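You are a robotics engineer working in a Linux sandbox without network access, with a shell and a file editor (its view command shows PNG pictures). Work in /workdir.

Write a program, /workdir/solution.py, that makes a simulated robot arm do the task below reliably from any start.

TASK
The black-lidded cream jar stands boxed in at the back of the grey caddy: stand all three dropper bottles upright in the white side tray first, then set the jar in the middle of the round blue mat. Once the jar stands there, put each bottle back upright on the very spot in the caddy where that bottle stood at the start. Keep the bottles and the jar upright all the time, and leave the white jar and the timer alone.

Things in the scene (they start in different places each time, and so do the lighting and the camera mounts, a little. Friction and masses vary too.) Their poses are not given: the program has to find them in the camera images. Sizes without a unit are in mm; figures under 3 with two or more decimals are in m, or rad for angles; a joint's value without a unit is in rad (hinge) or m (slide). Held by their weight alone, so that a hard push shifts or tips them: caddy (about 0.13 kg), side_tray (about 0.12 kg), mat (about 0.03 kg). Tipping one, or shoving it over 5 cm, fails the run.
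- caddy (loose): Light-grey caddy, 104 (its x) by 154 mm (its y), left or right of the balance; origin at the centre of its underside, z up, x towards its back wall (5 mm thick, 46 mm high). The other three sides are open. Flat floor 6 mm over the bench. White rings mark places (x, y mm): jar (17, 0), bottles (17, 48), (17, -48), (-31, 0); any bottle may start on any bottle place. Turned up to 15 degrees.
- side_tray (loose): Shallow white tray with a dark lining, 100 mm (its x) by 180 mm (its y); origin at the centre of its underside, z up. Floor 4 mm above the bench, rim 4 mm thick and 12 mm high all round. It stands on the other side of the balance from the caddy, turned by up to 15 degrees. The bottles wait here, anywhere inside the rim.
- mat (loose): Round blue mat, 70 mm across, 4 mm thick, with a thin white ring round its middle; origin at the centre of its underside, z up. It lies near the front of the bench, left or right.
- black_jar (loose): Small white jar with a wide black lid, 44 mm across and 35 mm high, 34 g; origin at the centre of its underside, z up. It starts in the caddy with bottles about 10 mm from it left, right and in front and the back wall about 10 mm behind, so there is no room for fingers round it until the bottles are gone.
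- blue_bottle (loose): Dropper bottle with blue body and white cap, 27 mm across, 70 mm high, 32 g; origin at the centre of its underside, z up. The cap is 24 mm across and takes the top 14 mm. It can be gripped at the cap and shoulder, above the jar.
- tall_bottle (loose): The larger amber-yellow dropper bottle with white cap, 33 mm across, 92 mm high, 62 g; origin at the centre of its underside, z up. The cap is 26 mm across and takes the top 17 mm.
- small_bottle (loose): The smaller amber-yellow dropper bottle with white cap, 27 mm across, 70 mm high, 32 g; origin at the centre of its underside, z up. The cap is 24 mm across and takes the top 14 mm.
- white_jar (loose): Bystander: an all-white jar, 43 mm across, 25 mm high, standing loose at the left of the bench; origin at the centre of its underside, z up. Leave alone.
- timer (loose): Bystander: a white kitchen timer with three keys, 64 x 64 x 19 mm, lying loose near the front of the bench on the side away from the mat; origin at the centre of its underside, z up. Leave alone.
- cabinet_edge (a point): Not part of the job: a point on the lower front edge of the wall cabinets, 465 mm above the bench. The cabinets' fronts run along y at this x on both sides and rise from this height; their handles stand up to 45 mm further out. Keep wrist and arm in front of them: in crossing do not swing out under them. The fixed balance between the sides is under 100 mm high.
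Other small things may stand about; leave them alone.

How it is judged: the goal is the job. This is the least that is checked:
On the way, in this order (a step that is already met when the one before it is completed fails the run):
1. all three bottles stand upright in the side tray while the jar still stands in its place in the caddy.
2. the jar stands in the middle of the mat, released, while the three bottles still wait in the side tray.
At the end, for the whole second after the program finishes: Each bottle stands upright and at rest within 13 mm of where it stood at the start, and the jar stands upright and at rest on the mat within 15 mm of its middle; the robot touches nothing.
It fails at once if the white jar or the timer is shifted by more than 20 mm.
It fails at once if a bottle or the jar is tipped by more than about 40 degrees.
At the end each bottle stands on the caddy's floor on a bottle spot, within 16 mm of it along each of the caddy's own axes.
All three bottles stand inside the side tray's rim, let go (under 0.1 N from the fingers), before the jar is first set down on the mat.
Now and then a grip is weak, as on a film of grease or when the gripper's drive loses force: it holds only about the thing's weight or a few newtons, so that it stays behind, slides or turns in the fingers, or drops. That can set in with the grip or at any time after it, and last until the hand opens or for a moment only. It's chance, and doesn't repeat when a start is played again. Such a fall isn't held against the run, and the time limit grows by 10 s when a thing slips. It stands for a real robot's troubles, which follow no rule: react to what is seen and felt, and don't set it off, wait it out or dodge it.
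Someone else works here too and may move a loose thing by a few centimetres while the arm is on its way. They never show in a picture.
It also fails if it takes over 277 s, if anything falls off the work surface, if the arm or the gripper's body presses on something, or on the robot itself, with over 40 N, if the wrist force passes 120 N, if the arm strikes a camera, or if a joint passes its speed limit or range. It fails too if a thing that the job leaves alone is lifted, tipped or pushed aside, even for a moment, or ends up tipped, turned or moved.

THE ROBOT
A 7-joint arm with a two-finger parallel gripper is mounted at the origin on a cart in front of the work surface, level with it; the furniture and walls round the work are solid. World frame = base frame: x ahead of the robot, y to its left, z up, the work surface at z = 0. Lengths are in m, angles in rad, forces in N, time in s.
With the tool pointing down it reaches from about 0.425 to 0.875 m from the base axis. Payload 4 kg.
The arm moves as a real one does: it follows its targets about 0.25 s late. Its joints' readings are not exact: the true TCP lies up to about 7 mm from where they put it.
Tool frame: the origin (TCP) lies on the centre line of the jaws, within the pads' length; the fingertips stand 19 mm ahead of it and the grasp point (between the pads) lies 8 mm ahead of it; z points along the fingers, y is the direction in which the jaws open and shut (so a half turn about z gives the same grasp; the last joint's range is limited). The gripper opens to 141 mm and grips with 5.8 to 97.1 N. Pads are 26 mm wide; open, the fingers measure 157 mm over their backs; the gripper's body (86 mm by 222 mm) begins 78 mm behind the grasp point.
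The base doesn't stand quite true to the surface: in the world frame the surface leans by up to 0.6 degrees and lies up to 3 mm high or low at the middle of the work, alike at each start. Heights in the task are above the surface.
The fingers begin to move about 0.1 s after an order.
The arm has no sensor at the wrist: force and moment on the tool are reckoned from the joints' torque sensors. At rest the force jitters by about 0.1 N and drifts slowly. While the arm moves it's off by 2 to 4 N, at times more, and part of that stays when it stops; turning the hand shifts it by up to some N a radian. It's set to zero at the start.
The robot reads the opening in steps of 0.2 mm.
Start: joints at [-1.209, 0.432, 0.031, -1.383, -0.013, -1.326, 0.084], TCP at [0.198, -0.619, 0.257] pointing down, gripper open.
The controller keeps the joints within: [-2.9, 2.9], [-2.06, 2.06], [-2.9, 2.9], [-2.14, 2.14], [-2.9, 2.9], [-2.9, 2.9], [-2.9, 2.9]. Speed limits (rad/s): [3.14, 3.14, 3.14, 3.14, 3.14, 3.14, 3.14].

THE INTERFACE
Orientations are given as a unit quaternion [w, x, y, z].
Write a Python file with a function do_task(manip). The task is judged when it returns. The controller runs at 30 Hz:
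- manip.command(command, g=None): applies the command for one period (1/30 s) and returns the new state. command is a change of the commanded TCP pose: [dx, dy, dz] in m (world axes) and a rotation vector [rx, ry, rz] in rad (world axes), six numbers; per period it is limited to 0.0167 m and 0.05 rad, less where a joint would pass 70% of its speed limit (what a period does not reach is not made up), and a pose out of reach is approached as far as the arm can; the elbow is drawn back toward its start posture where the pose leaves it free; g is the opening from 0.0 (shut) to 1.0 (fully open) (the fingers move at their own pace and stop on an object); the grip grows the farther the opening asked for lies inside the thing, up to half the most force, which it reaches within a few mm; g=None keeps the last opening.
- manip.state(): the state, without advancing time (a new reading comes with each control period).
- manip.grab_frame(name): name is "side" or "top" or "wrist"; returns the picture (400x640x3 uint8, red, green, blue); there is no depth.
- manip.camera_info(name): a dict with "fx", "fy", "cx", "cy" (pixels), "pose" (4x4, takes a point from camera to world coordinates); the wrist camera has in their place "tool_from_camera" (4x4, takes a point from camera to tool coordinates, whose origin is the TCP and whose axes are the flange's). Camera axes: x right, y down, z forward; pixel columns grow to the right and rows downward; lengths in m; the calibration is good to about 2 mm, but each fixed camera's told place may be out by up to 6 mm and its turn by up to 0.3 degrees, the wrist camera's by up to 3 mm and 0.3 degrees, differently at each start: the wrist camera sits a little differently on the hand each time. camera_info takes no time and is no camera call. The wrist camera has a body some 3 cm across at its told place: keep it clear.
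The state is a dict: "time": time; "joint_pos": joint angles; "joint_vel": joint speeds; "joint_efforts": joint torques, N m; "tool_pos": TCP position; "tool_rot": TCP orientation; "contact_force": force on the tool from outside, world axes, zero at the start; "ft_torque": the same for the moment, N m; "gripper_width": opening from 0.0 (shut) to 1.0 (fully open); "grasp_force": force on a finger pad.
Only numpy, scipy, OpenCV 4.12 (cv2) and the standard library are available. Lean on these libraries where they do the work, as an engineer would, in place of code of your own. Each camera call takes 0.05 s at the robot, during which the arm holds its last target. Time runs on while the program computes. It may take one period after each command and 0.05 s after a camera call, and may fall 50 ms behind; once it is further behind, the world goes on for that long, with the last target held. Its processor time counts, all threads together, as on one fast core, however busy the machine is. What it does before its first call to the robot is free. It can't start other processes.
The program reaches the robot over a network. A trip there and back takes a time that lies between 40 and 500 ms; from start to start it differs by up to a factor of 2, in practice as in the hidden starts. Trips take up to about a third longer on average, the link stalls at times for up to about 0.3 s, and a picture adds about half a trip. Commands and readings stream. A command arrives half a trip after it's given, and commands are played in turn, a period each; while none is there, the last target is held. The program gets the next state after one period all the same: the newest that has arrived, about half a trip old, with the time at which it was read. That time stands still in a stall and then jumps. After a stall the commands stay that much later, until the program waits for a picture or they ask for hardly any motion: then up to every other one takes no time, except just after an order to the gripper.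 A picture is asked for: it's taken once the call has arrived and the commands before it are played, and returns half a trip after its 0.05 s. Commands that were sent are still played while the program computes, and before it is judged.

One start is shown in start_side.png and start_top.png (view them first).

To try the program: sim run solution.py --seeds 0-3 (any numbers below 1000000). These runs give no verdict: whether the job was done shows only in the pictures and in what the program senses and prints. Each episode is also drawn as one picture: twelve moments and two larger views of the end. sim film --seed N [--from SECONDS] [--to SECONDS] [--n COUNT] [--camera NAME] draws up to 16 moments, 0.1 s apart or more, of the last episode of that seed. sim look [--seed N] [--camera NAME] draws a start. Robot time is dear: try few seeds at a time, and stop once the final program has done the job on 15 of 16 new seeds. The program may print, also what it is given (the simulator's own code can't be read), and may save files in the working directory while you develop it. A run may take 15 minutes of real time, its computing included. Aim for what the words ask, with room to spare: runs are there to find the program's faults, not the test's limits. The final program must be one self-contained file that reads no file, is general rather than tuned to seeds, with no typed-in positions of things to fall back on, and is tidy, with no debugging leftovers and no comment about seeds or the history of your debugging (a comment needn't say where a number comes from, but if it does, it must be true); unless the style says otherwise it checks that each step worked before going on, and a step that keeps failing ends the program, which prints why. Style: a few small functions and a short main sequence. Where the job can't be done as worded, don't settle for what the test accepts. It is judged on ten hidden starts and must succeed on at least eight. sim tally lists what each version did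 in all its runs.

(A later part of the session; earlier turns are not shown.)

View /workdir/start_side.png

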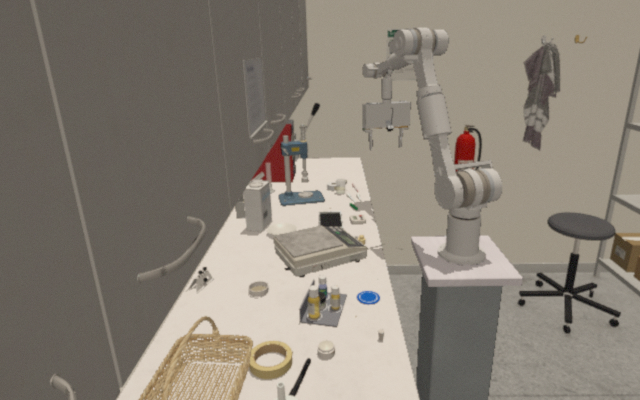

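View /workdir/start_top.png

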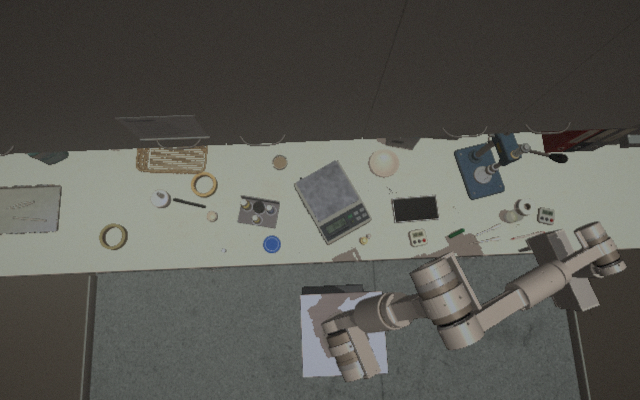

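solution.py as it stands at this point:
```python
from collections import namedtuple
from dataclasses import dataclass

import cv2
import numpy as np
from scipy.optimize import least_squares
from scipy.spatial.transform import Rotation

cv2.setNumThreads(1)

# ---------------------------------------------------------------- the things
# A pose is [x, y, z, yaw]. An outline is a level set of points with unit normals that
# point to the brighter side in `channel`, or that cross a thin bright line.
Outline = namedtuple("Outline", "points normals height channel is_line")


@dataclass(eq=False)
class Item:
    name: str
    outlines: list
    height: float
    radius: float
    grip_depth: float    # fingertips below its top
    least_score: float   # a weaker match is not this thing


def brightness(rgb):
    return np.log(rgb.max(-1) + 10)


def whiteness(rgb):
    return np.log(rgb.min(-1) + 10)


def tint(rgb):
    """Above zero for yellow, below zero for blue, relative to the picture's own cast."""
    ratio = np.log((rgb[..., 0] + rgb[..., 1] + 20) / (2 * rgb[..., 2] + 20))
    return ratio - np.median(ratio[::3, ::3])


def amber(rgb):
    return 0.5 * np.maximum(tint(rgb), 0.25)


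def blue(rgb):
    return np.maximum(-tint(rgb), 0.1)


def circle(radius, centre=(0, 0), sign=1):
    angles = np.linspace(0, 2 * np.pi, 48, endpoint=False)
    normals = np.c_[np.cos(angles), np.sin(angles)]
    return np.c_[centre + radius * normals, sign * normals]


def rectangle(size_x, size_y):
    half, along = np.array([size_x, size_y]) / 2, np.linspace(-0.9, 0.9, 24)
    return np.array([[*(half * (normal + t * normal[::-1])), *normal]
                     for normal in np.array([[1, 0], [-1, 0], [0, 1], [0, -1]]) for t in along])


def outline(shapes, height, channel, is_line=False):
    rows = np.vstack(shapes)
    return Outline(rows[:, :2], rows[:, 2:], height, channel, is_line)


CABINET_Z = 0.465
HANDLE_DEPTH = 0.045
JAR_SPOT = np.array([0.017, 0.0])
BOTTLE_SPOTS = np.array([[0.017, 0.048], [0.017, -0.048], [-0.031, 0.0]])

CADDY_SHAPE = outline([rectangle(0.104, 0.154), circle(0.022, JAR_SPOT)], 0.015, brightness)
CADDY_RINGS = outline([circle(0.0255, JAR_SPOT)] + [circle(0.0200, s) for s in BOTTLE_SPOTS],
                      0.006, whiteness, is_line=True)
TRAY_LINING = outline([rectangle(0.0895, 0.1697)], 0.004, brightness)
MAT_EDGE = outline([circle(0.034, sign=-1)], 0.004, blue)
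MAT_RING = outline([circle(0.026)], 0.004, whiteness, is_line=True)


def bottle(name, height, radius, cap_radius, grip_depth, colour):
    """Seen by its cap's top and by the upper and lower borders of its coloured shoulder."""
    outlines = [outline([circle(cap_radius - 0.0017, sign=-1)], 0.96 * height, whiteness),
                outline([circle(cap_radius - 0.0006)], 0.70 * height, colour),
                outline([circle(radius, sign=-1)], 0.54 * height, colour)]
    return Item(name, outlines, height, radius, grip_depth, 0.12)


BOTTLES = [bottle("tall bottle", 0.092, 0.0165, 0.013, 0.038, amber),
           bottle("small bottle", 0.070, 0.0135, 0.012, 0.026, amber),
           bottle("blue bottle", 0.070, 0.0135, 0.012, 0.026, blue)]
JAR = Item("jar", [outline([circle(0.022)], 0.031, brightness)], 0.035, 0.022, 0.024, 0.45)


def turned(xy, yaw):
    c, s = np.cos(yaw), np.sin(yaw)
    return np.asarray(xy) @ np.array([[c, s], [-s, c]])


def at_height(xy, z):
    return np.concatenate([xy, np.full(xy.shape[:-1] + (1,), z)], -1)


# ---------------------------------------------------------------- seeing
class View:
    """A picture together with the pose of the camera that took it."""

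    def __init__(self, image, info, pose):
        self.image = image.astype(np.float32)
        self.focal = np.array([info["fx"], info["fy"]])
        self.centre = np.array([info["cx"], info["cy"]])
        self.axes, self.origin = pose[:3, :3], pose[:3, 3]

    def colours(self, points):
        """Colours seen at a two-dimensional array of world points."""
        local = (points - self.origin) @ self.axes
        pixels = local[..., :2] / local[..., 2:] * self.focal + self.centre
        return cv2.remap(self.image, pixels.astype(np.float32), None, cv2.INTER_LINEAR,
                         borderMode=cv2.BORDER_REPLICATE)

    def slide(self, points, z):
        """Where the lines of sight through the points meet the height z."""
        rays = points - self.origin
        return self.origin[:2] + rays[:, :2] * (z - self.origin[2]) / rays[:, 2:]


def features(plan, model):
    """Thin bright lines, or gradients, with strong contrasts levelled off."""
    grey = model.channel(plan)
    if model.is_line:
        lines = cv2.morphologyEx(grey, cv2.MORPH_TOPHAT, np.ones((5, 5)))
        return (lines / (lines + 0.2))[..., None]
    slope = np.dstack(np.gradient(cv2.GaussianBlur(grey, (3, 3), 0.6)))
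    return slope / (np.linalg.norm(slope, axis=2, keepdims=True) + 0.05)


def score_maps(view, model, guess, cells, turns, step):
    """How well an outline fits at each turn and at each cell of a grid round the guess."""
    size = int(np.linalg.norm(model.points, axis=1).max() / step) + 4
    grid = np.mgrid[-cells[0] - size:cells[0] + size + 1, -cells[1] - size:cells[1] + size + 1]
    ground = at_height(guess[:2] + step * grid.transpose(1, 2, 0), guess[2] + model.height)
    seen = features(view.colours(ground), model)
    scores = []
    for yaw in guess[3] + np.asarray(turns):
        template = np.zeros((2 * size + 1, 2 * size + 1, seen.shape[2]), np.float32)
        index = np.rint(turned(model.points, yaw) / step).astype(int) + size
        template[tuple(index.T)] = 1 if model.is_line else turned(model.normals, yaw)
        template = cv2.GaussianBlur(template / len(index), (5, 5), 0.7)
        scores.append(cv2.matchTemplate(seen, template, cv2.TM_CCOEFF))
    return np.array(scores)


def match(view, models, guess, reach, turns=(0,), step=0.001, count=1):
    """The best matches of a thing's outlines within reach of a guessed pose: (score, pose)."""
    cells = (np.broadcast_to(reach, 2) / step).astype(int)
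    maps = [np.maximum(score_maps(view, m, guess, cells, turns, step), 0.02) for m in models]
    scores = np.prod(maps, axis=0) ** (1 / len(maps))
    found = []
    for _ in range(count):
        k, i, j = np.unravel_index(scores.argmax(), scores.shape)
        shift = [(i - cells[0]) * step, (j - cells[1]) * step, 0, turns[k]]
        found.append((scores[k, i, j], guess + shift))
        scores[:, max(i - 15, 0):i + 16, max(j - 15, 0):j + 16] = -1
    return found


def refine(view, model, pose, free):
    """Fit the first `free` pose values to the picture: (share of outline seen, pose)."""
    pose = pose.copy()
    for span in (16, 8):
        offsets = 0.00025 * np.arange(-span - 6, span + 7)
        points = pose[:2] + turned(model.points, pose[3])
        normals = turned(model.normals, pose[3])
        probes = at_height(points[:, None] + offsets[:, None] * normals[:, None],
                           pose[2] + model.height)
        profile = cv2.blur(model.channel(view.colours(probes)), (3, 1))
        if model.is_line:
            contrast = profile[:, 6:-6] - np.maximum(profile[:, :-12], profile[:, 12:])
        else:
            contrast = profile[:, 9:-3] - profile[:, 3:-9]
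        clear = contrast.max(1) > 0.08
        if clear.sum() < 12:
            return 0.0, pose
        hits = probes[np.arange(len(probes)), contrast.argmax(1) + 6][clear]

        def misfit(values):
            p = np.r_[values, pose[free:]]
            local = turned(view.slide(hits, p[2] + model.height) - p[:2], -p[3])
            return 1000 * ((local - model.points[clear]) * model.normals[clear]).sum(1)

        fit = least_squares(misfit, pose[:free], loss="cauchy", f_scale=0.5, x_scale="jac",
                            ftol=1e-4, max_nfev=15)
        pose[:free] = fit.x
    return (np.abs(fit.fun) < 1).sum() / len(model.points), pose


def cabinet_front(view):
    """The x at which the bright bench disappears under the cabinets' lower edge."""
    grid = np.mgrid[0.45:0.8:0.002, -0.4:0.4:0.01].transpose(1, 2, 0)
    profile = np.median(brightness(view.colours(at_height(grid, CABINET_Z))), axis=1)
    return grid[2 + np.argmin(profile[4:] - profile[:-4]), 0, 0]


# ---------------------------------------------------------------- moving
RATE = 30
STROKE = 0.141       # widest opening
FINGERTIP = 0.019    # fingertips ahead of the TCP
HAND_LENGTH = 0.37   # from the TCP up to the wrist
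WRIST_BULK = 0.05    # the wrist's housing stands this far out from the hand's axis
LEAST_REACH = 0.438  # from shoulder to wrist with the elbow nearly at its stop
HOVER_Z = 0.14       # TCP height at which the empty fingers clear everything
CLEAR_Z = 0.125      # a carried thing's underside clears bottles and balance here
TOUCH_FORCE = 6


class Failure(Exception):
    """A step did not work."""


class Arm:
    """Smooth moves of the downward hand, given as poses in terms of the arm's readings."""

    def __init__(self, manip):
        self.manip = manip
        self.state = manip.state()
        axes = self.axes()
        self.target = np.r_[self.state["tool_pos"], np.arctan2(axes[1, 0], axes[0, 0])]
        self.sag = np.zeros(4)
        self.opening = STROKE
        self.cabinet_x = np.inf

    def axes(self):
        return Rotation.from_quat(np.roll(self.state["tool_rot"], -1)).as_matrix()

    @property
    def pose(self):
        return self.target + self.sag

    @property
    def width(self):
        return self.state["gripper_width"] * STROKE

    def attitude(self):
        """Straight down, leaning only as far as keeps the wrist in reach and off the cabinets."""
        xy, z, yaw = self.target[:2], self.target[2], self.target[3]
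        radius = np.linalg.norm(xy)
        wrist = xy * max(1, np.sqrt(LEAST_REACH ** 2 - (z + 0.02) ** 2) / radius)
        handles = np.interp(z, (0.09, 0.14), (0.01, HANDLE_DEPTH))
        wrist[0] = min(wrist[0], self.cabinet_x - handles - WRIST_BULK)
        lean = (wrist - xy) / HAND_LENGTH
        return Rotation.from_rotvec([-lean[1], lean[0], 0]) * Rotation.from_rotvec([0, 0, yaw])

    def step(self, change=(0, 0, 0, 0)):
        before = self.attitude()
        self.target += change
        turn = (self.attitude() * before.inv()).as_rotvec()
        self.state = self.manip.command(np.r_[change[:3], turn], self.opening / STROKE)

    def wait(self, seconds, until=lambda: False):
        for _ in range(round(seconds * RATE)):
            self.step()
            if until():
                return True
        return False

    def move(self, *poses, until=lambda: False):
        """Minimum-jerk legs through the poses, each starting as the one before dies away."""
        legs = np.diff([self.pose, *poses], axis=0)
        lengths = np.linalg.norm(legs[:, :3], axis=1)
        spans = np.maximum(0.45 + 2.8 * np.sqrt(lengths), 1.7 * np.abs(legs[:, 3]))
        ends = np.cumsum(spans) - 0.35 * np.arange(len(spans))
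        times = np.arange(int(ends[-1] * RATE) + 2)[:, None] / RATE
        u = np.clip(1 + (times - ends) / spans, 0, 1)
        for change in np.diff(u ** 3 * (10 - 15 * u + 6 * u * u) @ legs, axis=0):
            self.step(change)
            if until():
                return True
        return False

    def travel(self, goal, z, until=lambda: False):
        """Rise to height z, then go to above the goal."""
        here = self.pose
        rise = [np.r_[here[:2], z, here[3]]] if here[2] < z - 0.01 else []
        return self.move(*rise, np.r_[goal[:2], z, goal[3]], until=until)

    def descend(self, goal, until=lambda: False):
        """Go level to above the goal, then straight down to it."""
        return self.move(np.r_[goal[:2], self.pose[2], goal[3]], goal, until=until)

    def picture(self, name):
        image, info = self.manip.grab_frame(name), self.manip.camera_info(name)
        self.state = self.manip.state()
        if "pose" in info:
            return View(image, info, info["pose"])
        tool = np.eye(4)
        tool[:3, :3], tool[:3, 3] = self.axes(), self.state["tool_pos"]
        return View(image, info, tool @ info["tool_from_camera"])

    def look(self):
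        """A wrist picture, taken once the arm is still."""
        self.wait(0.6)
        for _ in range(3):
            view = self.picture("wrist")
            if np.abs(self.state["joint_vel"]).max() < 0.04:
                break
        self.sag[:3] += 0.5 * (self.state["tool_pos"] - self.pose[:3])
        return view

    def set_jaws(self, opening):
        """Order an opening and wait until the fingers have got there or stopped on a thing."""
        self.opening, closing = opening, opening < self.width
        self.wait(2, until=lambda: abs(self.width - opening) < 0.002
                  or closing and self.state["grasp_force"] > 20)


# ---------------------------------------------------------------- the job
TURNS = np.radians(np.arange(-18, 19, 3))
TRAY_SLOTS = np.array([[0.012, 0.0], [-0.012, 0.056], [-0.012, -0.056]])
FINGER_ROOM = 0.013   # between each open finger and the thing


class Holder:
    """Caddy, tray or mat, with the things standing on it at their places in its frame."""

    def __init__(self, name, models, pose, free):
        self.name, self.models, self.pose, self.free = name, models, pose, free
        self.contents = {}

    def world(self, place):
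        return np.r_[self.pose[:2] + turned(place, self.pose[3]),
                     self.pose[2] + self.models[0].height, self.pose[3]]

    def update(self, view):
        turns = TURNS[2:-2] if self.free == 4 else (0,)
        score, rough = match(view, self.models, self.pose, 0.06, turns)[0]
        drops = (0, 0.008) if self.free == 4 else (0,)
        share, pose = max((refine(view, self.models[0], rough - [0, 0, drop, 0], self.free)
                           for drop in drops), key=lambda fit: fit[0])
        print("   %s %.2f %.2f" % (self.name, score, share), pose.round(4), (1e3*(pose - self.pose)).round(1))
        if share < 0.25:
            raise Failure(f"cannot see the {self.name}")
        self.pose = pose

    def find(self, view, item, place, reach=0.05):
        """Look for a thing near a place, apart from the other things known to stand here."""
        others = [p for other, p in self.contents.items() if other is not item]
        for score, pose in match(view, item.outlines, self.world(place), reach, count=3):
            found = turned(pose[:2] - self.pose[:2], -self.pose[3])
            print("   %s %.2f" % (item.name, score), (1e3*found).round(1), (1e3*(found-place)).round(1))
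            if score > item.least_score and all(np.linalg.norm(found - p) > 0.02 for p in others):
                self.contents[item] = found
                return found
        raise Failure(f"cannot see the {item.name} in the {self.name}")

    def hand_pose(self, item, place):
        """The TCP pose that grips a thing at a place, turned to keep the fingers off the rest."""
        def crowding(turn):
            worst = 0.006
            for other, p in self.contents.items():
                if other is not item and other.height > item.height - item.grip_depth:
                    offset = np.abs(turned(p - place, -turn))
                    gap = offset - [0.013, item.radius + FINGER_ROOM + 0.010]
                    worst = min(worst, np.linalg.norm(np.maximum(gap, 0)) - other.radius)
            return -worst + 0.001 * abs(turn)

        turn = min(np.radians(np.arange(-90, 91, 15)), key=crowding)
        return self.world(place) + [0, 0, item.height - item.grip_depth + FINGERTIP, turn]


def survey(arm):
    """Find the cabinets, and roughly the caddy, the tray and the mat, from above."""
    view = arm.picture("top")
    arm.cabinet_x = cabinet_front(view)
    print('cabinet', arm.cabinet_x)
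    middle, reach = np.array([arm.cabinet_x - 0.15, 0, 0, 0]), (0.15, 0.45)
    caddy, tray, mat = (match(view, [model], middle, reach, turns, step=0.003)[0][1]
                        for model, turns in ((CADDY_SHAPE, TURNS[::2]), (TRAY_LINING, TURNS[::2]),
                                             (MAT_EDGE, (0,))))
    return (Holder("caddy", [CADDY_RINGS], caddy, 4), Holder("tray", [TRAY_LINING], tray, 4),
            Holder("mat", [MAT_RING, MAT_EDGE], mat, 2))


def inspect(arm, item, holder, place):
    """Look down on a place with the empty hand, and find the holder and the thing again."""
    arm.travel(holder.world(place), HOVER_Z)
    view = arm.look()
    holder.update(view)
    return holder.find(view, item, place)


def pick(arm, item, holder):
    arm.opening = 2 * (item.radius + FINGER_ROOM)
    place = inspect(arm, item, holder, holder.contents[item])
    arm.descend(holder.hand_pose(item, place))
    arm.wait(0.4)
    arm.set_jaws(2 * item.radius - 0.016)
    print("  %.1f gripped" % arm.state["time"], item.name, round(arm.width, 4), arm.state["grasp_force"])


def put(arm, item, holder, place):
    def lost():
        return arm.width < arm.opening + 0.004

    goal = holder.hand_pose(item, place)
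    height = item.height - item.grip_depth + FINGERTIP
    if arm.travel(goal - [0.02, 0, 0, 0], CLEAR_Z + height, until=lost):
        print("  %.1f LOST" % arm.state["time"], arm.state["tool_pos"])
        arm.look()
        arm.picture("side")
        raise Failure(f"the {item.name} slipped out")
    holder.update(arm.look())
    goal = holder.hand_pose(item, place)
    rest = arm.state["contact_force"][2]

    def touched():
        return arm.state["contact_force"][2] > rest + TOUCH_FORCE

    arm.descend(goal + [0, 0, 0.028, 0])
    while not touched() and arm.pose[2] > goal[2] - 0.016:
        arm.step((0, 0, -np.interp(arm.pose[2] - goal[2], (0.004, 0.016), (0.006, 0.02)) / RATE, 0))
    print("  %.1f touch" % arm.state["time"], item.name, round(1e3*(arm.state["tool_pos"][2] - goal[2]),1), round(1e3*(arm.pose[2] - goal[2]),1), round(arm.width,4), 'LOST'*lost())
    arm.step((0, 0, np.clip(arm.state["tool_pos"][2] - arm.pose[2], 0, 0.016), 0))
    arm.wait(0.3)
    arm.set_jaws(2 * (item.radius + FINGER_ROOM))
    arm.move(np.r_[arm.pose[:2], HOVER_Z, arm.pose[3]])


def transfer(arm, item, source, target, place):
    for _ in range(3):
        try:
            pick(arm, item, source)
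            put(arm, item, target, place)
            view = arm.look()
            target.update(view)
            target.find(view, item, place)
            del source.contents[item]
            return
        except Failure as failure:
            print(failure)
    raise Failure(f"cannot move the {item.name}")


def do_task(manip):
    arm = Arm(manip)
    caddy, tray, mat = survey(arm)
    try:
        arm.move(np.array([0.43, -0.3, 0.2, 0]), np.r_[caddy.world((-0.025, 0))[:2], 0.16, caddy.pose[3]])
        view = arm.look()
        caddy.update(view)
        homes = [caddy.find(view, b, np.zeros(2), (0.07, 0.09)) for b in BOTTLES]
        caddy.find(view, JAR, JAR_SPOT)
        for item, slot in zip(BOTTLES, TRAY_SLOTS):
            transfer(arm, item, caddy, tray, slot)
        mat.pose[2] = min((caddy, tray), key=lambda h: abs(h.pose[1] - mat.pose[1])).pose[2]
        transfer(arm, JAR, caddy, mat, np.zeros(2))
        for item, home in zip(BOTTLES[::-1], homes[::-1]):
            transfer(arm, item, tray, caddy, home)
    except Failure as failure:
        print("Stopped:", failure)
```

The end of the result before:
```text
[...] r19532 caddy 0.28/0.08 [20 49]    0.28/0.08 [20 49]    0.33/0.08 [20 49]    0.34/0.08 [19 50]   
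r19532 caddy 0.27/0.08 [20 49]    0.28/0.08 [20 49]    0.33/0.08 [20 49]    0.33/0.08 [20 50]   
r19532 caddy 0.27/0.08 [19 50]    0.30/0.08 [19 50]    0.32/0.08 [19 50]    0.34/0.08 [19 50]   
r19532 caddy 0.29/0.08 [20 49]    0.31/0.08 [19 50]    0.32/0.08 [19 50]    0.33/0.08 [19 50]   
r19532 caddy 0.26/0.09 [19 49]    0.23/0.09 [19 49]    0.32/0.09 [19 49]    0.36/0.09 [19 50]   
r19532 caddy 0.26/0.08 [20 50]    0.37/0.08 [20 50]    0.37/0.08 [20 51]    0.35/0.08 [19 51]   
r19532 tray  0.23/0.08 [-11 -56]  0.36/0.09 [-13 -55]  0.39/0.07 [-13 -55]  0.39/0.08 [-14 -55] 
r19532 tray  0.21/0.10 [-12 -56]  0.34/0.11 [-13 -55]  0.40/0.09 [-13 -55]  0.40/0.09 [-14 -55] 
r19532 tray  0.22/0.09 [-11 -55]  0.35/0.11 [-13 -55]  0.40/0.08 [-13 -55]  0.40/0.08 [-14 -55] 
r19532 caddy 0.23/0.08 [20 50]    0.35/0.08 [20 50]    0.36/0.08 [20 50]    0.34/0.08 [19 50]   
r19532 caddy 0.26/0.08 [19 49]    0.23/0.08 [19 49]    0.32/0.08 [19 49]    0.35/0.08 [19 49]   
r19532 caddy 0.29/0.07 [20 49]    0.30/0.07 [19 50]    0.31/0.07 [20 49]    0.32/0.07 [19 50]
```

```bash
cd /workdir; cat > solution.py <<'E'
"""Clear the bottles from the caddy, set the jar on the mat, and put the bottles back.

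The top camera gives rough places. Every grip and set-down is aimed with the wrist camera,
by fitting the known outlines to its picture, and is checked afterwards.
Lengths are in m. A pose is [x, y, z, yaw]; a place is [x, y] in a holder's frame.
"""
from collections import namedtuple
from dataclasses import dataclass

import cv2
import numpy as np
from scipy.optimize import least_squares
from scipy.spatial.transform import Rotation

cv2.setNumThreads(1)


class Failure(Exception):
    """A step keeps failing, and the job ends."""


class Slip(Exception):
    """The fingers have closed on nothing."""


def turned(xy, yaw):
    c, s = np.cos(yaw), np.sin(yaw)
    return np.asarray(xy) @ np.array([[c, s], [-s, c]])


def at_height(xy, z):
    return np.concatenate([xy, np.full(xy.shape[:-1] + (1,), z)], -1)


def distance(a, b):
    return np.hypot(a[0] - b[0], a[1] - b[1])


# ---------------------------------------------------------------- what things look like

# Level points, with normals that point to where `channel` is higher or cross a thin line.
Outline = namedtuple("Outline", "points normals height channel is_line")


@dataclass(eq=False)
class Item:
    name: str
    outlines: list
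    height: float
    radius: float
    grip_depth: float    # of the fingertips below its top
    least_score: float   # a weaker match is something else


def brightness(rgb):
    return np.log(rgb.max(-1) + 10)


def whiteness(rgb):
    return np.log(rgb.min(-1) + 10)


def tint(rgb):
    """Above zero for yellow, below zero for blue, relative to the picture's own cast."""
    ratio = np.log((rgb[..., 0] + rgb[..., 1] + 20) / (2 * rgb[..., 2] + 20))
    return ratio - np.median(ratio[::3, ::3])


def amber(rgb):
    return 0.5 * np.maximum(tint(rgb), 0.25)


def blue(rgb):
    return np.maximum(-tint(rgb), 0.1)


def circle(radius, centre=(0, 0), sign=1):
    angles = np.linspace(0, 2 * np.pi, 48, endpoint=False)
    normals = np.c_[np.cos(angles), np.sin(angles)]
    return np.c_[centre + radius * normals, sign * normals]


def rectangle(size_x, size_y):
    half, along = np.array([size_x, size_y]) / 2, np.linspace(-0.9, 0.9, 24)
    return np.array([[*(half * (normal + t * normal[::-1])), *normal]
                     for normal in np.array([[1, 0], [-1, 0], [0, 1], [0, -1]]) for t in along])


def outline(shapes, height, channel, is_line=False):
    rows = np.vstack(shapes)
    return Outline(rows[:, :2], rows[:, 2:], height, channel, is_line)


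def bottle(name, height, radius, cap_radius, grip_depth, colour, colour_from):
    """Seen by the top of its cap and by the upper and lower borders of its colour."""
    outlines = [outline([circle(cap_radius - 0.0017, sign=-1)], 0.96 * height, whiteness),
                outline([circle(cap_radius - 0.0006)], 0.70 * height, colour),
                outline([circle(radius, sign=-1)], colour_from * height, colour)]
    return Item(name, outlines, height, radius, grip_depth, 0.14)


BOTTLES = [bottle("tall bottle", 0.092, 0.0165, 0.013, 0.038, amber, 0.54),
           bottle("small bottle", 0.070, 0.0135, 0.012, 0.026, amber, 0.54),
           bottle("blue bottle", 0.070, 0.0135, 0.012, 0.026, blue, 0.18)]
JAR = Item("jar", [outline([circle(0.022)], 0.031, brightness)], 0.035, 0.022, 0.024, 0.5)

JAR_SPOT = np.array([0.017, 0.0])
BOTTLE_SPOTS = np.array([[0.017, 0.048], [0.017, -0.048], [-0.031, 0.0]])
CADDY_SHAPE = outline([rectangle(0.104, 0.154), circle(0.022, JAR_SPOT)], 0.015, brightness)
CADDY_RINGS = outline([circle(0.0255, JAR_SPOT)] + [circle(0.020, s) for s in BOTTLE_SPOTS],
                      0.006, whiteness, is_line=True)
TRAY_LINING = outline([rectangle(0.0895, 0.1697)], 0.004, brightness)
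MAT_EDGE = outline([circle(0.034, sign=-1)], 0.004, blue)
MAT_RING = outline([circle(0.026)], 0.004, whiteness, is_line=True)
TURNS = np.radians(np.arange(-18, 19, 3))
CABINET_Z = 0.465
HANDLE_DEPTH = 0.045


# ---------------------------------------------------------------- seeing

class View:
    """A picture together with the pose of the camera that took it."""

    def __init__(self, image, info, pose):
        self.image = image.astype(np.float32)
        self.focal = np.array([info["fx"], info["fy"]])
        self.centre = np.array([info["cx"], info["cy"]])
        self.axes, self.origin = pose[:3, :3], pose[:3, 3]

    def colours(self, points):
        """Colours seen at a two-dimensional array of world points."""
        local = (points - self.origin) @ self.axes
        pixels = local[..., :2] / local[..., 2:] * self.focal + self.centre
        return cv2.remap(self.image, pixels.astype(np.float32), None, cv2.INTER_LINEAR,
                         borderMode=cv2.BORDER_REPLICATE)

    def slide(self, points, z):
        """Where the lines of sight through the points meet the height z."""
        rays = points - self.origin
        return self.origin[:2] + rays[:, :2] * (z - self.origin[2]) / rays[:, 2:]


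def features(plan, model):
    """Thin bright lines, or gradients, with strong contrasts levelled off."""
    grey = model.channel(plan)
    if model.is_line:
        lines = cv2.morphologyEx(grey, cv2.MORPH_TOPHAT, np.ones((5, 5)))
        return (lines / (lines + 0.2))[..., None]
    slope = np.dstack(np.gradient(cv2.GaussianBlur(grey, (3, 3), 0.6)))
    return slope / (np.linalg.norm(slope, axis=2, keepdims=True) + 0.05)


def score_maps(view, model, guess, cells, turns, step):
    """How well an outline fits at each turn and at each cell of a grid round the guess."""
    size = int(np.linalg.norm(model.points, axis=1).max() / step) + 4
    grid = np.mgrid[-cells[0] - size:cells[0] + size + 1, -cells[1] - size:cells[1] + size + 1]
    ground = at_height(guess[:2] + step * grid.transpose(1, 2, 0), guess[2] + model.height)
    seen = features(view.colours(ground), model)
    scores = []
    for yaw in guess[3] + np.asarray(turns):
        template = np.zeros((2 * size + 1, 2 * size + 1, seen.shape[2]), np.float32)
        index = np.rint(turned(model.points, yaw) / step).astype(int) + size
        template[tuple(index.T)] = 1 if model.is_line else turned(model.normals, yaw)
        template = cv2.GaussianBlur(template / len(index), (5, 5), 0.7)
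        scores.append(cv2.matchTemplate(seen, template, cv2.TM_CCOEFF))
    return np.array(scores)


def match(view, models, guess, reach, turns=(0,), step=0.001, count=1):
    """The best matches of a thing's outlines within reach of a guessed pose: (score, pose)."""
    cells = (np.broadcast_to(reach, 2) / step).astype(int)
    maps = [np.maximum(score_maps(view, m, guess, cells, turns, step), 0.02) for m in models]
    scores, found = np.prod(maps, axis=0) ** (1 / len(maps)), []
    for _ in range(count):
        k, i, j = np.unravel_index(scores.argmax(), scores.shape)
        shift = [(i - cells[0]) * step, (j - cells[1]) * step, 0, turns[k]]
        found.append((scores[k, i, j], guess + shift))
        scores[:, max(i - 15, 0):i + 16, max(j - 15, 0):j + 16] = 0
    return found


def refine(view, model, pose, free):
    """Fit the first `free` pose values to the picture: (share of the outline seen, pose)."""
    pose = pose.copy()
    for span in (16, 8):
        offsets = 0.00025 * np.arange(-span - 6, span + 7)
        points = pose[:2] + turned(model.points, pose[3])
        normals = turned(model.normals, pose[3])
        probes = at_height(points[:, None] + offsets[:, None] * normals[:, None],
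                           pose[2] + model.height)
        profile = cv2.blur(model.channel(view.colours(probes)), (3, 1))
        if model.is_line:
            contrast = profile[:, 6:-6] - np.maximum(profile[:, :-12], profile[:, 12:])
        else:
            contrast = profile[:, 9:-3] - profile[:, 3:-9]
        clear = contrast.max(1) > 0.08
        if clear.sum() < 12:
            return 0.0, pose
        hits = probes[np.arange(len(probes)), contrast.argmax(1) + 6][clear]

        def misfit_mm(values):
            p = np.r_[values, pose[free:]]
            local = turned(view.slide(hits, p[2] + model.height) - p[:2], -p[3])
            return 1000 * ((local - model.points[clear]) * model.normals[clear]).sum(1)

        fit = least_squares(misfit_mm, pose[:free], loss="cauchy", f_scale=0.5, x_scale="jac",
                            ftol=1e-4, max_nfev=15)
        pose[:free] = fit.x
    return (np.abs(fit.fun) < 1).sum() / len(model.points), pose


def cabinet_front(view):
    """The x at which the bright bench disappears under the cabinets' lower edge."""
    grid = np.mgrid[0.45:0.8:0.002, -0.4:0.4:0.01].transpose(1, 2, 0)
    profile = np.median(brightness(view.colours(at_height(grid, CABINET_Z))), axis=1)
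    return grid[2 + np.argmin(profile[4:] - profile[:-4]), 0, 0]


class Holder:
    """Something for things to stand on. One without outlines is a bare patch of surface."""

    def __init__(self, name, pose, outlines=(), is_round=False):
        self.name, self.pose, self.outlines, self.is_round = name, pose, outlines, is_round
        self.floor = outlines[0].height if outlines else 0

    def world(self, place):
        return np.r_[self.pose[:2] + turned(place, self.pose[3]),
                     self.pose[2] + self.floor, self.pose[3]]

    def local(self, pose):
        return turned(pose[:2] - self.pose[:2], -self.pose[3])

    def update(self, view):
        """Fit the pose to a wrist picture; true if it is seen about where it was thought."""
        if not self.outlines:
            return True
        turns, free, drops = ((0,), 2, (0,)) if self.is_round else (TURNS[1:-1], 4, (0, 0.008))
        _, rough = match(view, self.outlines, self.pose, 0.065, turns)[0]
        share, pose = max((refine(view, self.outlines[0], rough - [0, 0, drop, 0], free)
                           for drop in drops), key=lambda fit: fit[0])
        if share < 0.27:
            return False
        shift, self.pose = distance(pose, self.pose), pose
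        return shift < 0.015


# ---------------------------------------------------------------- moving

RATE = 30
STROKE = 0.141       # widest opening
FINGERTIP = 0.019    # fingertips ahead of the TCP
HAND_LENGTH = 0.37   # from the TCP up to the wrist
WRIST_BULK = 0.05    # the wrist's housing stands this far out from the hand's axis
LEAST_REACH = 0.438  # from shoulder to wrist with the elbow nearly at its stop
TOUCH_FORCE = 7      # N, well above the force error of the moving arm


class Arm:
    """Smooth moves of the downward hand, to poses in terms of the arm's own readings."""

    def __init__(self, manip):
        self.manip, self.state = manip, manip.state()
        axes = self.axes()
        self.target = np.r_[self.state["tool_pos"], np.arctan2(axes[1, 0], axes[0, 0])]
        self.sag = np.zeros(4)   # reading less target, at rest
        self.opening, self.holding = STROKE, False
        self.cabinet_x = np.inf

    def axes(self):
        return Rotation.from_quat(np.roll(self.state["tool_rot"], -1)).as_matrix()

    @property
    def pose(self):
        return self.target + self.sag

    @property
    def width(self):
        return self.state["gripper_width"] * STROKE

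    def attitude(self):
        """Straight down, leaning only to keep the wrist within reach and off the cabinets."""
        xy, z, yaw = self.target[:2], self.target[2], self.target[3]
        wrist = xy * max(1, np.sqrt(LEAST_REACH ** 2 - (z + 0.02) ** 2) / np.linalg.norm(xy))
        keep_off = np.interp(z, (0.09, 0.14), (0.01, HANDLE_DEPTH))
        wrist[0] = min(wrist[0], self.cabinet_x - keep_off - WRIST_BULK)
        lean = (wrist - xy) / HAND_LENGTH
        return Rotation.from_rotvec([-lean[1], lean[0], 0]) * Rotation.from_rotvec([0, 0, yaw])

    def step(self, change=(0, 0, 0, 0)):
        before = self.attitude()
        self.target += change
        turn = (self.attitude() * before.inv()).as_rotvec()
        self.state = self.manip.command(np.r_[change[:3], turn], self.opening / STROKE)
        if self.holding and self.width < self.opening + 0.004:
            self.holding = False
            raise Slip

    def wait(self, seconds, until=lambda: False):
        for _ in range(round(seconds * RATE)):
            self.step()
            if until():
                return True
        return False

    def move(self, *poses):
        """Minimum-jerk legs through the poses, each starting as the one before dies away."""
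        legs = np.diff([self.pose, *poses], axis=0)
        lengths = np.linalg.norm(legs[:, :3], axis=1)
        spans = np.maximum(0.45 + 2.8 * np.sqrt(lengths), 1.7 * np.abs(legs[:, 3]))
        ends = np.cumsum(spans) - 0.35 * np.arange(len(spans))
        times = np.arange(int(ends[-1] * RATE) + 2)[:, None] / RATE
        u = np.clip(1 + (times - ends) / spans, 0, 1)
        for change in np.diff(u ** 3 * (10 - 15 * u + 6 * u * u) @ legs, axis=0):
            self.step(change)

    def travel(self, goal, z):
        """Rise to height z, then go to above the goal."""
        here = self.pose
        rise = [np.r_[here[:2], z, here[3]]] if here[2] < z - 0.01 else []
        self.move(*rise, np.r_[goal[:2], z, goal[3]])

    def descend(self, goal):
        """Go level to above the goal, then straight down to it."""
        self.move(np.r_[goal[:2], self.pose[2], goal[3]], goal)

    def lower(self, z):
        """Creep down, slowest near height z, until the held thing bears on something."""
        rest = self.state["contact_force"][2]
        while self.state["contact_force"][2] < rest + TOUCH_FORCE and self.pose[2] > z - 0.012:
            speed = np.interp(self.pose[2] - z, (0.003, 0.016), (0.004, 0.02))
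            self.step((0, 0, -speed / RATE, 0))
        self.step((0, 0, np.clip(self.state["tool_pos"][2] - self.pose[2], 0, 0.016), 0))
        self.wait(0.3)

    def grip(self, diameter):
        self.opening = diameter - 0.016
        self.wait(2, until=lambda: self.state["grasp_force"] > 20)
        self.holding = True

    def release(self, opening):
        self.opening, self.holding = opening, False
        if not self.wait(3, until=lambda: self.width > opening - 0.002):
            raise Failure("the fingers do not open")

    def picture(self, name):
        image, info = self.manip.grab_frame(name), self.manip.camera_info(name)
        self.state = self.manip.state()
        if "pose" in info:
            return View(image, info, info["pose"])
        tool = np.eye(4)
        tool[:3, :3], tool[:3, 3] = self.axes(), self.state["tool_pos"]
        return View(image, info, tool @ info["tool_from_camera"])

    def look(self):
        """A wrist picture, taken once the arm is still."""
        self.wait(0.6)
        for _ in range(3):
            view = self.picture("wrist")
            if np.abs(self.state["joint_vel"]).max() < 0.04:
                break
        self.sag[:3] += 0.5 * (self.state["tool_pos"] - self.pose[:3])
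        return view


# ---------------------------------------------------------------- the job

HOVER_Z = 0.14        # TCP height at which the empty fingers clear bottles and balance
SEARCH_Z = 0.21       # the same for a thing standing on the balance
CLEAR_Z = 0.125       # a carried thing's underside clears bottles and balance here
FINGER_ROOM = 0.013   # between each open finger and the thing
TOLERANCE = 0.008     # a thing farther than this from its goal is moved again
ATTEMPTS = 4
MIDDLE = np.zeros(2)
TRAY_SLOTS = np.array([[0.012, 0.0], [-0.012, 0.056], [-0.012, -0.056]])


def grip_height(item):
    return item.height - item.grip_depth + FINGERTIP


class Job:
    """The holders, where each thing was last seen standing, and the steps that move things."""

    def __init__(self, arm):
        self.arm, self.holder, self.place = arm, {}, {}
        view = arm.picture("top")
        arm.cabinet_x = cabinet_front(view)
        bench = np.array([arm.cabinet_x - 0.15, 0, 0, 0])

        def rough(model, turns):
            return match(view, [model], bench, (0.15, 0.45), turns, step=0.003)[0][1]

        self.caddy = Holder("caddy", rough(CADDY_SHAPE, TURNS[::2]), [CADDY_RINGS])
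        self.tray = Holder("tray", rough(TRAY_LINING, TURNS[::2]), [TRAY_LINING])
        self.mat = Holder("mat", rough(MAT_EDGE, (0,)), [MAT_RING, MAT_EDGE], is_round=True)

    def pose(self, item):
        return self.holder[item].world(self.place[item])

    def others(self, item):
        return [other for other in self.place if other is not item]

    def stands_at(self, item, holder, place):
        return self.holder[item] is holder and distance(self.place[item], place) < TOLERANCE

    def find(self, view, item, holder, place, reach=0.05):
        """Look for a thing near a place, apart from the other things, and note where it is."""
        for score, pose in match(view, item.outlines, holder.world(place), reach, count=3):
            if score > item.least_score and all(distance(pose, self.pose(other)) > 0.02
                                                for other in self.others(item)):
                self.holder[item], self.place[item] = holder, holder.local(pose)
                return True
        return False

    def observe(self, holder, place, z, wanted=lambda view: True):
        """Look down on a place until its holder, and what is wanted there, has been seen."""
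        for attempt in range(ATTEMPTS):
            self.arm.travel(holder.world(place) - [0.012 * attempt, 0, 0, 0], z)
            view = self.arm.look()
            if holder.update(view) and wanted(view):
                return
        raise Failure(f"cannot make out the {holder.name} and what should stand on it")

    def overview(self, holder, places, reach=0.05):
        """Look with wide open fingers for each thing near its place on a holder."""
        self.arm.opening = STROKE
        self.observe(holder, (0 if holder.is_round else -0.025, 0), HOVER_Z + 0.01, lambda view: all(
            self.find(view, item, holder, place, reach) for item, place in places.items()))

    def hand_pose(self, item, holder, place):
        """The TCP pose that grips a thing at a place, turned to keep the fingers off the rest."""
        pose = holder.world(place) + [0, 0, grip_height(item), 0]
        jaws = [0.013, item.radius + FINGER_ROOM + 0.009]   # half their footprint

        def cost(turn):
            room = [np.linalg.norm(np.maximum(np.abs(turned(
                        self.pose(other)[:2] - pose[:2], -pose[3] - turn)) - jaws, 0)) - other.radius
                    for other in self.others(item) if other.height > item.height - item.grip_depth]
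            return 0.001 * abs(turn) - min(room + [0.005])

        return pose + [0, 0, 0, min(np.radians(np.arange(-90, 91, 15)), key=cost)]

    def pick(self, item):
        holder, place = self.holder[item], self.place[item]
        self.arm.opening = 2 * (item.radius + FINGER_ROOM)
        self.observe(holder, place, HOVER_Z + max(holder.pose[2], 0),
                     lambda view: self.find(view, item, holder, place))
        self.arm.descend(self.hand_pose(item, holder, self.place[item]))
        self.arm.wait(0.4)
        self.arm.grip(2 * item.radius)

    def put(self, item, holder, place):
        """Carry the held thing over, look again from low down, and set it down by touch."""
        for _ in range(ATTEMPTS):
            self.observe(holder, place, CLEAR_Z + grip_height(item))
            self.arm.descend(self.hand_pose(item, holder, place) + [0, 0, 0.05, 0])
            if holder.update(self.arm.look()):
                break
        else:
            raise Failure(f"the {holder.name} is not where it was seen from above")
        goal = self.hand_pose(item, holder, place)
        self.arm.move(goal + [0, 0, 0.028, 0])
        self.arm.lower(goal[2])
        self.arm.release(2 * (item.radius + FINGER_ROOM))

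    def search(self, item):
        """Find a thing that has slipped, standing on a holder, the bench or the balance."""
        spot = np.r_[self.arm.state["tool_pos"][:2], 0, self.arm.pose[3]]
        self.arm.travel(spot, SEARCH_Z)
        self.arm.release(STROKE)
        view = self.arm.look()
        holder = min((self.caddy, self.tray, self.mat), key=lambda h: distance(h.pose, spot))
        if distance(holder.pose, spot) < 0.12:
            holder.update(view)
            if self.find(view, item, holder, holder.local(spot), 0.08):
                return
        _, pose = max((match(view, item.outlines, spot + [0, 0, holder.pose[2] + z, 0], 0.1)[0]
                       for z in np.arange(0, 0.1, 0.006)), key=lambda found: found[0])
        if not self.find(view, item, Holder("bench", pose), MIDDLE, 0.005):
            raise Failure(f"the {item.name} slipped and is not seen standing upright")

    def transfer(self, item, holder, place):
        for _ in range(ATTEMPTS):
            try:
                self.pick(item)
                self.put(item, holder, place)
                self.observe(holder, place, HOVER_Z,
                             lambda view: self.find(view, item, holder, place))
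            except Slip:
                print(f"The {item.name} slipped.")
                self.search(item)
            if self.stands_at(item, holder, place):
                return
        raise Failure(f"cannot get the {item.name} to its place on the {holder.name}")

    def arrange(self, holder, goals):
        """Bring things to their places on a holder, until one look shows them all there."""
        for _ in range(ATTEMPTS):
            for item, place in goals.items():
                if not self.stands_at(item, holder, place):
                    self.transfer(item, holder, place)
            self.overview(holder, goals)
            if all(self.stands_at(item, holder, place) for item, place in goals.items()):
                return
        raise Failure(f"things do not stay in their places on the {holder.name}")

    def note_homes(self):
        """Swing in over the bench and see on which spot of the caddy each bottle stands."""
        self.arm.travel(np.array([LEAST_REACH, self.arm.pose[1] / 2, 0, 0]), SEARCH_Z)
        self.overview(self.caddy, dict.fromkeys(BOTTLES + [JAR], MIDDLE), reach=(0.06, 0.08))
        homes = {item: self.place[item] for item in reversed(BOTTLES)}
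        if any(min(distance(home, spot) for home in homes.values()) > 0.012 for spot in BOTTLE_SPOTS):
            raise Failure("the bottles are not seen on the caddy's spots")
        return homes


def do_task(manip):
    job = Job(Arm(manip))
    try:
        homes = job.note_homes()
        job.arrange(job.tray, dict(zip(BOTTLES, TRAY_SLOTS)))
        job.mat.pose[2] = min(job.caddy.pose, job.tray.pose, key=lambda p: distance(p, job.mat.pose))[2]
        job.arrange(job.mat, {JAR: MIDDLE})
        job.arrange(job.caddy, homes)
        print("Done: the jar stands on the mat and the bottles are back on their spots.")
    except Failure as failure:
        print("Stopped:", failure)
E
cat > wrap.py <<'E'


import pickle as _pk
_real = do_task
_DROP = DROPSPEC
class _Proxy:
    def __init__(s, m): s.m=m; s.log=[]; s.shots=[]; s.p=np.array(m.state()['tool_pos']); s.n=0; s.k=0; s.was=False; s.drop={}
    def state(s): return s.m.state()
    def camera_info(s,n): return s.m.camera_info(n)
    def command(s,c,g=None):
        h=s.m.state()['grasp_force']>20
        if h and not s.was: s.n+=1; s.k=0
        s.was=h; s.k+=1; g2=g
        if s.n in s.drop and 0<=s.k-s.drop[s.n]*30<7: g2=g+.2
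        r=s.m.command(c,g2); s.p=s.p+c[:3]; s.log.append((s.p,g,r)); return r
    def grab_frame(s,n):
        im=s.m.grab_frame(n); s.shots.append((n,im,s.m.camera_info(n),s.m.state())); return im
_L=[];_mins={}
def _low(k,v): _mins[k]=min(_mins.get(k,9),round(float(v),2))
_ref,_match,_upd,_find,_lower,_tr=refine,match,Holder.update,Job.find,Arm.lower,Job.transfer
def refine(*a):
    r=_ref(*a);_L.append(r[0]);return r
def _u(s,v):
    _L.clear();p=s.pose.copy();r=_upd(s,v)
    if _L:
        _low(s.name,max(_L))
        if not r or np.abs(s.pose-p)[:3].max()>.006: print('   upd',s.name,r,round(max(_L),2),((s.pose-p)*1e3).round())
    return r
_M=[]
def match(*a,**k):
    r=_match(*a,**k);_M[:]=r;return r
def _f(s,v,it,h,pl,reach=.05):
    r=_find(s,v,it,h,pl,reach)
    if r:
        sc=min(_M,key=lambda m:distance(m[1],s.pose(it)))[0];_low(it.name,sc)
    if not r or (distance(s.place[it],pl)>.004 and np.isscalar(reach)): print('   find',it.name,h.name,r,round(s.arm.state['time'],1),[round(float(m[0]),2) for m in _M],((s.place[it]-pl)*1e3).round() if r else '',h.pose.round(3))
    return r
def _l(s,z):
    _lower(s,z); print('   touch %.1f F%.0f'%(1e3*(s.state['tool_pos'][2]-z),s.state['contact_force'][2]),end='')
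def _t(s,it,h,pl):
    _tr(s,it,h,pl); print('  %.0fs'%s.arm.state['time'],it.name,h.name,((s.place[it]-pl)*1e3).round())
Holder.update,Job.find,Arm.lower,Job.transfer=_u,_f,_l,_t
def do_task(m):
    np.set_printoptions(suppress=True)
    p=_Proxy(m)
    key=int(m.camera_info('top')['pose'][0,3]*1e5)
    p.drop=_DROP.get(key,_DROP.get(0,{}))
    try: _real(p)
    finally:
        name='d/r%d.pkl'%key
        print('log',name,_mins)
        _pk.dump((p.shots,p.log),open(name,'wb'))
E
cat > mk.sh <<'E'
(cat solution.py; sed "s/DROPSPEC/${1:-dict()}/" wrap.py) > dev.py
E
sh mk.sh; time sim run dev.py --seeds 30-33
```

```text
seed 30: ran (181.93 s, 5.82 s of it while the program computed)
  peaks (forces smoothed over 0.04 s; joint_speed as a share of its limit): {'wrist_N': 34.49, 'joint_speed': 0.33}
  printed:
       upd tray True 0.85 [ 1. 10. -5. 40.]
       touch 1.6 F15  30s tall bottle tray [-1. -0.]
       touch -0.3 F17  54s small bottle tray [ 0. -0.]
       touch -0.8 F16  78s blue bottle tray [ 1. -1.]
       touch -0.3 F28  103s jar mat [2. 1.]
       touch -2.0 F17  129s blue bottle caddy [2. 1.]
       touch -0.4 F17  153s small bottle caddy [1. 1.]
       touch -0.1 F15  177s tall bottle caddy [ 2. -0.]
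    Done: the jar stands on the mat and the bottles are back on their spots.
    log d/r17839.pkl {'caddy': 0.46, 'tall bottle': 0.37, 'small bottle': 0.24, 'blue bottle': 0.15, 'jar': 0.76, 'tray': 0.81, 'mat': 0.65}
seed 31: ran (180.38 s, 6.52 s of it while the program computed)
  peaks (forces smoothed over 0.04 s; joint_speed as a share of its limit): {'wrist_N': 28.03, 'joint_speed': 0.35}; upsets: ['side_tray was moved 18 mm at 14.6 s']
  printed:
       upd tray False 0.82 [-16.  12.  -8.  70.]
       touch 2.2 F15  30s tall bottle tray [ 0. -1.]
       touch -1.2 F17  54s small bottle tray [ 1. -2.]
       touch 2.4 F18  77s blue bottle tray [ 0. -2.]
       upd mat True 0.71 [-8. -2.  0.  0.]
       touch -0.0 F20  102s jar mat [ 1. -3.]
       touch -3.4 F16  129s blue bottle caddy [-0. -3.]
       touch 1.7 F17  152s small bottle caddy [ 2. -3.]
       touch -1.8 F15   find tall bottle caddy True 175.6 [0.44, 0.09, 0.07] [ 3. -3.] [ 0.475 -0.315 -0.002  0.002]
      176s tall bottle caddy [ 3. -3.]
       find tall bottle caddy True 178.2 [0.37, 0.14, 0.08] [ 3. -3.] [ 0.476 -0.315 -0.001  0.004]
    Done: the jar stands on the mat and the bottles are back on their spots.
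    log d/r18309.pkl {'caddy': 0.44, 'tall bottle': 0.37, 'small bottle': 0.32, 'blue bottle': 0.29, 'jar': 0.6, 'tray': 0.8, 'mat': 0.56}
seed 32: ran (179.12 s, 6.26 s of it while the program computed)
  peaks (forces smoothed over 0.04 s; joint_speed as a share of its limit): {'wrist_N': 27.25, 'joint_speed': 0.29}
  printed:
       upd caddy True 0.53 [-3. -7.  0. 40.]
       find blue bottle caddy False 5.4 [0.11, 0.06, 0.06]  [ 0.475 -0.232  0.    -0.065]
       upd tray False 0.85 [ -6. -14.  -7. -10.]
       touch 1.4 F18  31s tall bottle tray [-1.  0.]
       touch -0.6 F17  55s small bottle tray [1. 1.]
       touch 1.4 F18  77s blue bottle tray [-1.  1.]
       upd mat True 0.75 [ -6. -11.   0.   0.]
       touch 2.0 F24  102s jar mat [1. 1.]
       touch -0.5 F17  126s blue bottle caddy [-0.  0.]
       touch -0.4 F16  149s small bottle caddy [1. 1.]
       touch -2.3 F18  173s tall bottle caddy [3. 0.]
       find blue bottle caddy False 175.3 [0.11, 0.07, 0.06]  [ 0.474 -0.232 -0.002 -0.07 ]
    Done: the jar stands on the mat and the bottles are back on their spots.
    log d/r20595.pkl {'caddy': 0.44, 'tall bottle': 0.36, 'small bottle': 0.22, 'blue bottle': 0.18, 'jar': 0.79, 'tray': 0.82, 'mat': 0.65}
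seed 33: ran (177.14 s, 5.98 s of it while the program computed)
  peaks (forces smoothed over 0.04 s; joint_speed as a share of its limit): {'wrist_N': 26.82, 'joint_speed': 0.29}; upsets: ['side_tray was moved 18 mm at 14.0 s']
  printed:
       upd tray False 0.92 [18.  2. -9. 34.]
       touch 3.2 F14  29s tall bottle tray [-1.  0.]
       touch 0.2 F16  52s small bottle tray [1. 1.]
       touch 1.3 F17  76s blue bottle tray [ 1. -0.]
       touch 4.2 F23  101s jar mat [1. 1.]
       touch -2.1 F16  125s blue bottle caddy [-1. -0.]
       touch -1.2 F17  149s small bottle caddy [1. 0.]
       touch -1.7 F17  173s tall bottle caddy [2. 0.]
    Done: the jar stands on the mat and the bottles are back on their spots.
    log d/r21295.pkl {'caddy': 0.46, 'tall bottle': 0.29, 'small bottle': 0.28, 'blue bottle': 0.32, 'jar': 0.77, 'tray': 0.8, 'mat': 0.67}
seed 30 drawn, picture: /workdir/pics/film_17_30.png
seed 31 drawn, picture: /workdir/pics/film_17_31.png
seed 32 drawn, picture: /workdir/pics/film_17_32.png
seed 33 drawn, picture: /workdir/pics/film_17_33.png
4 run

real	4m55.670s
user	0m0.035s
sys	0m0.017s
```

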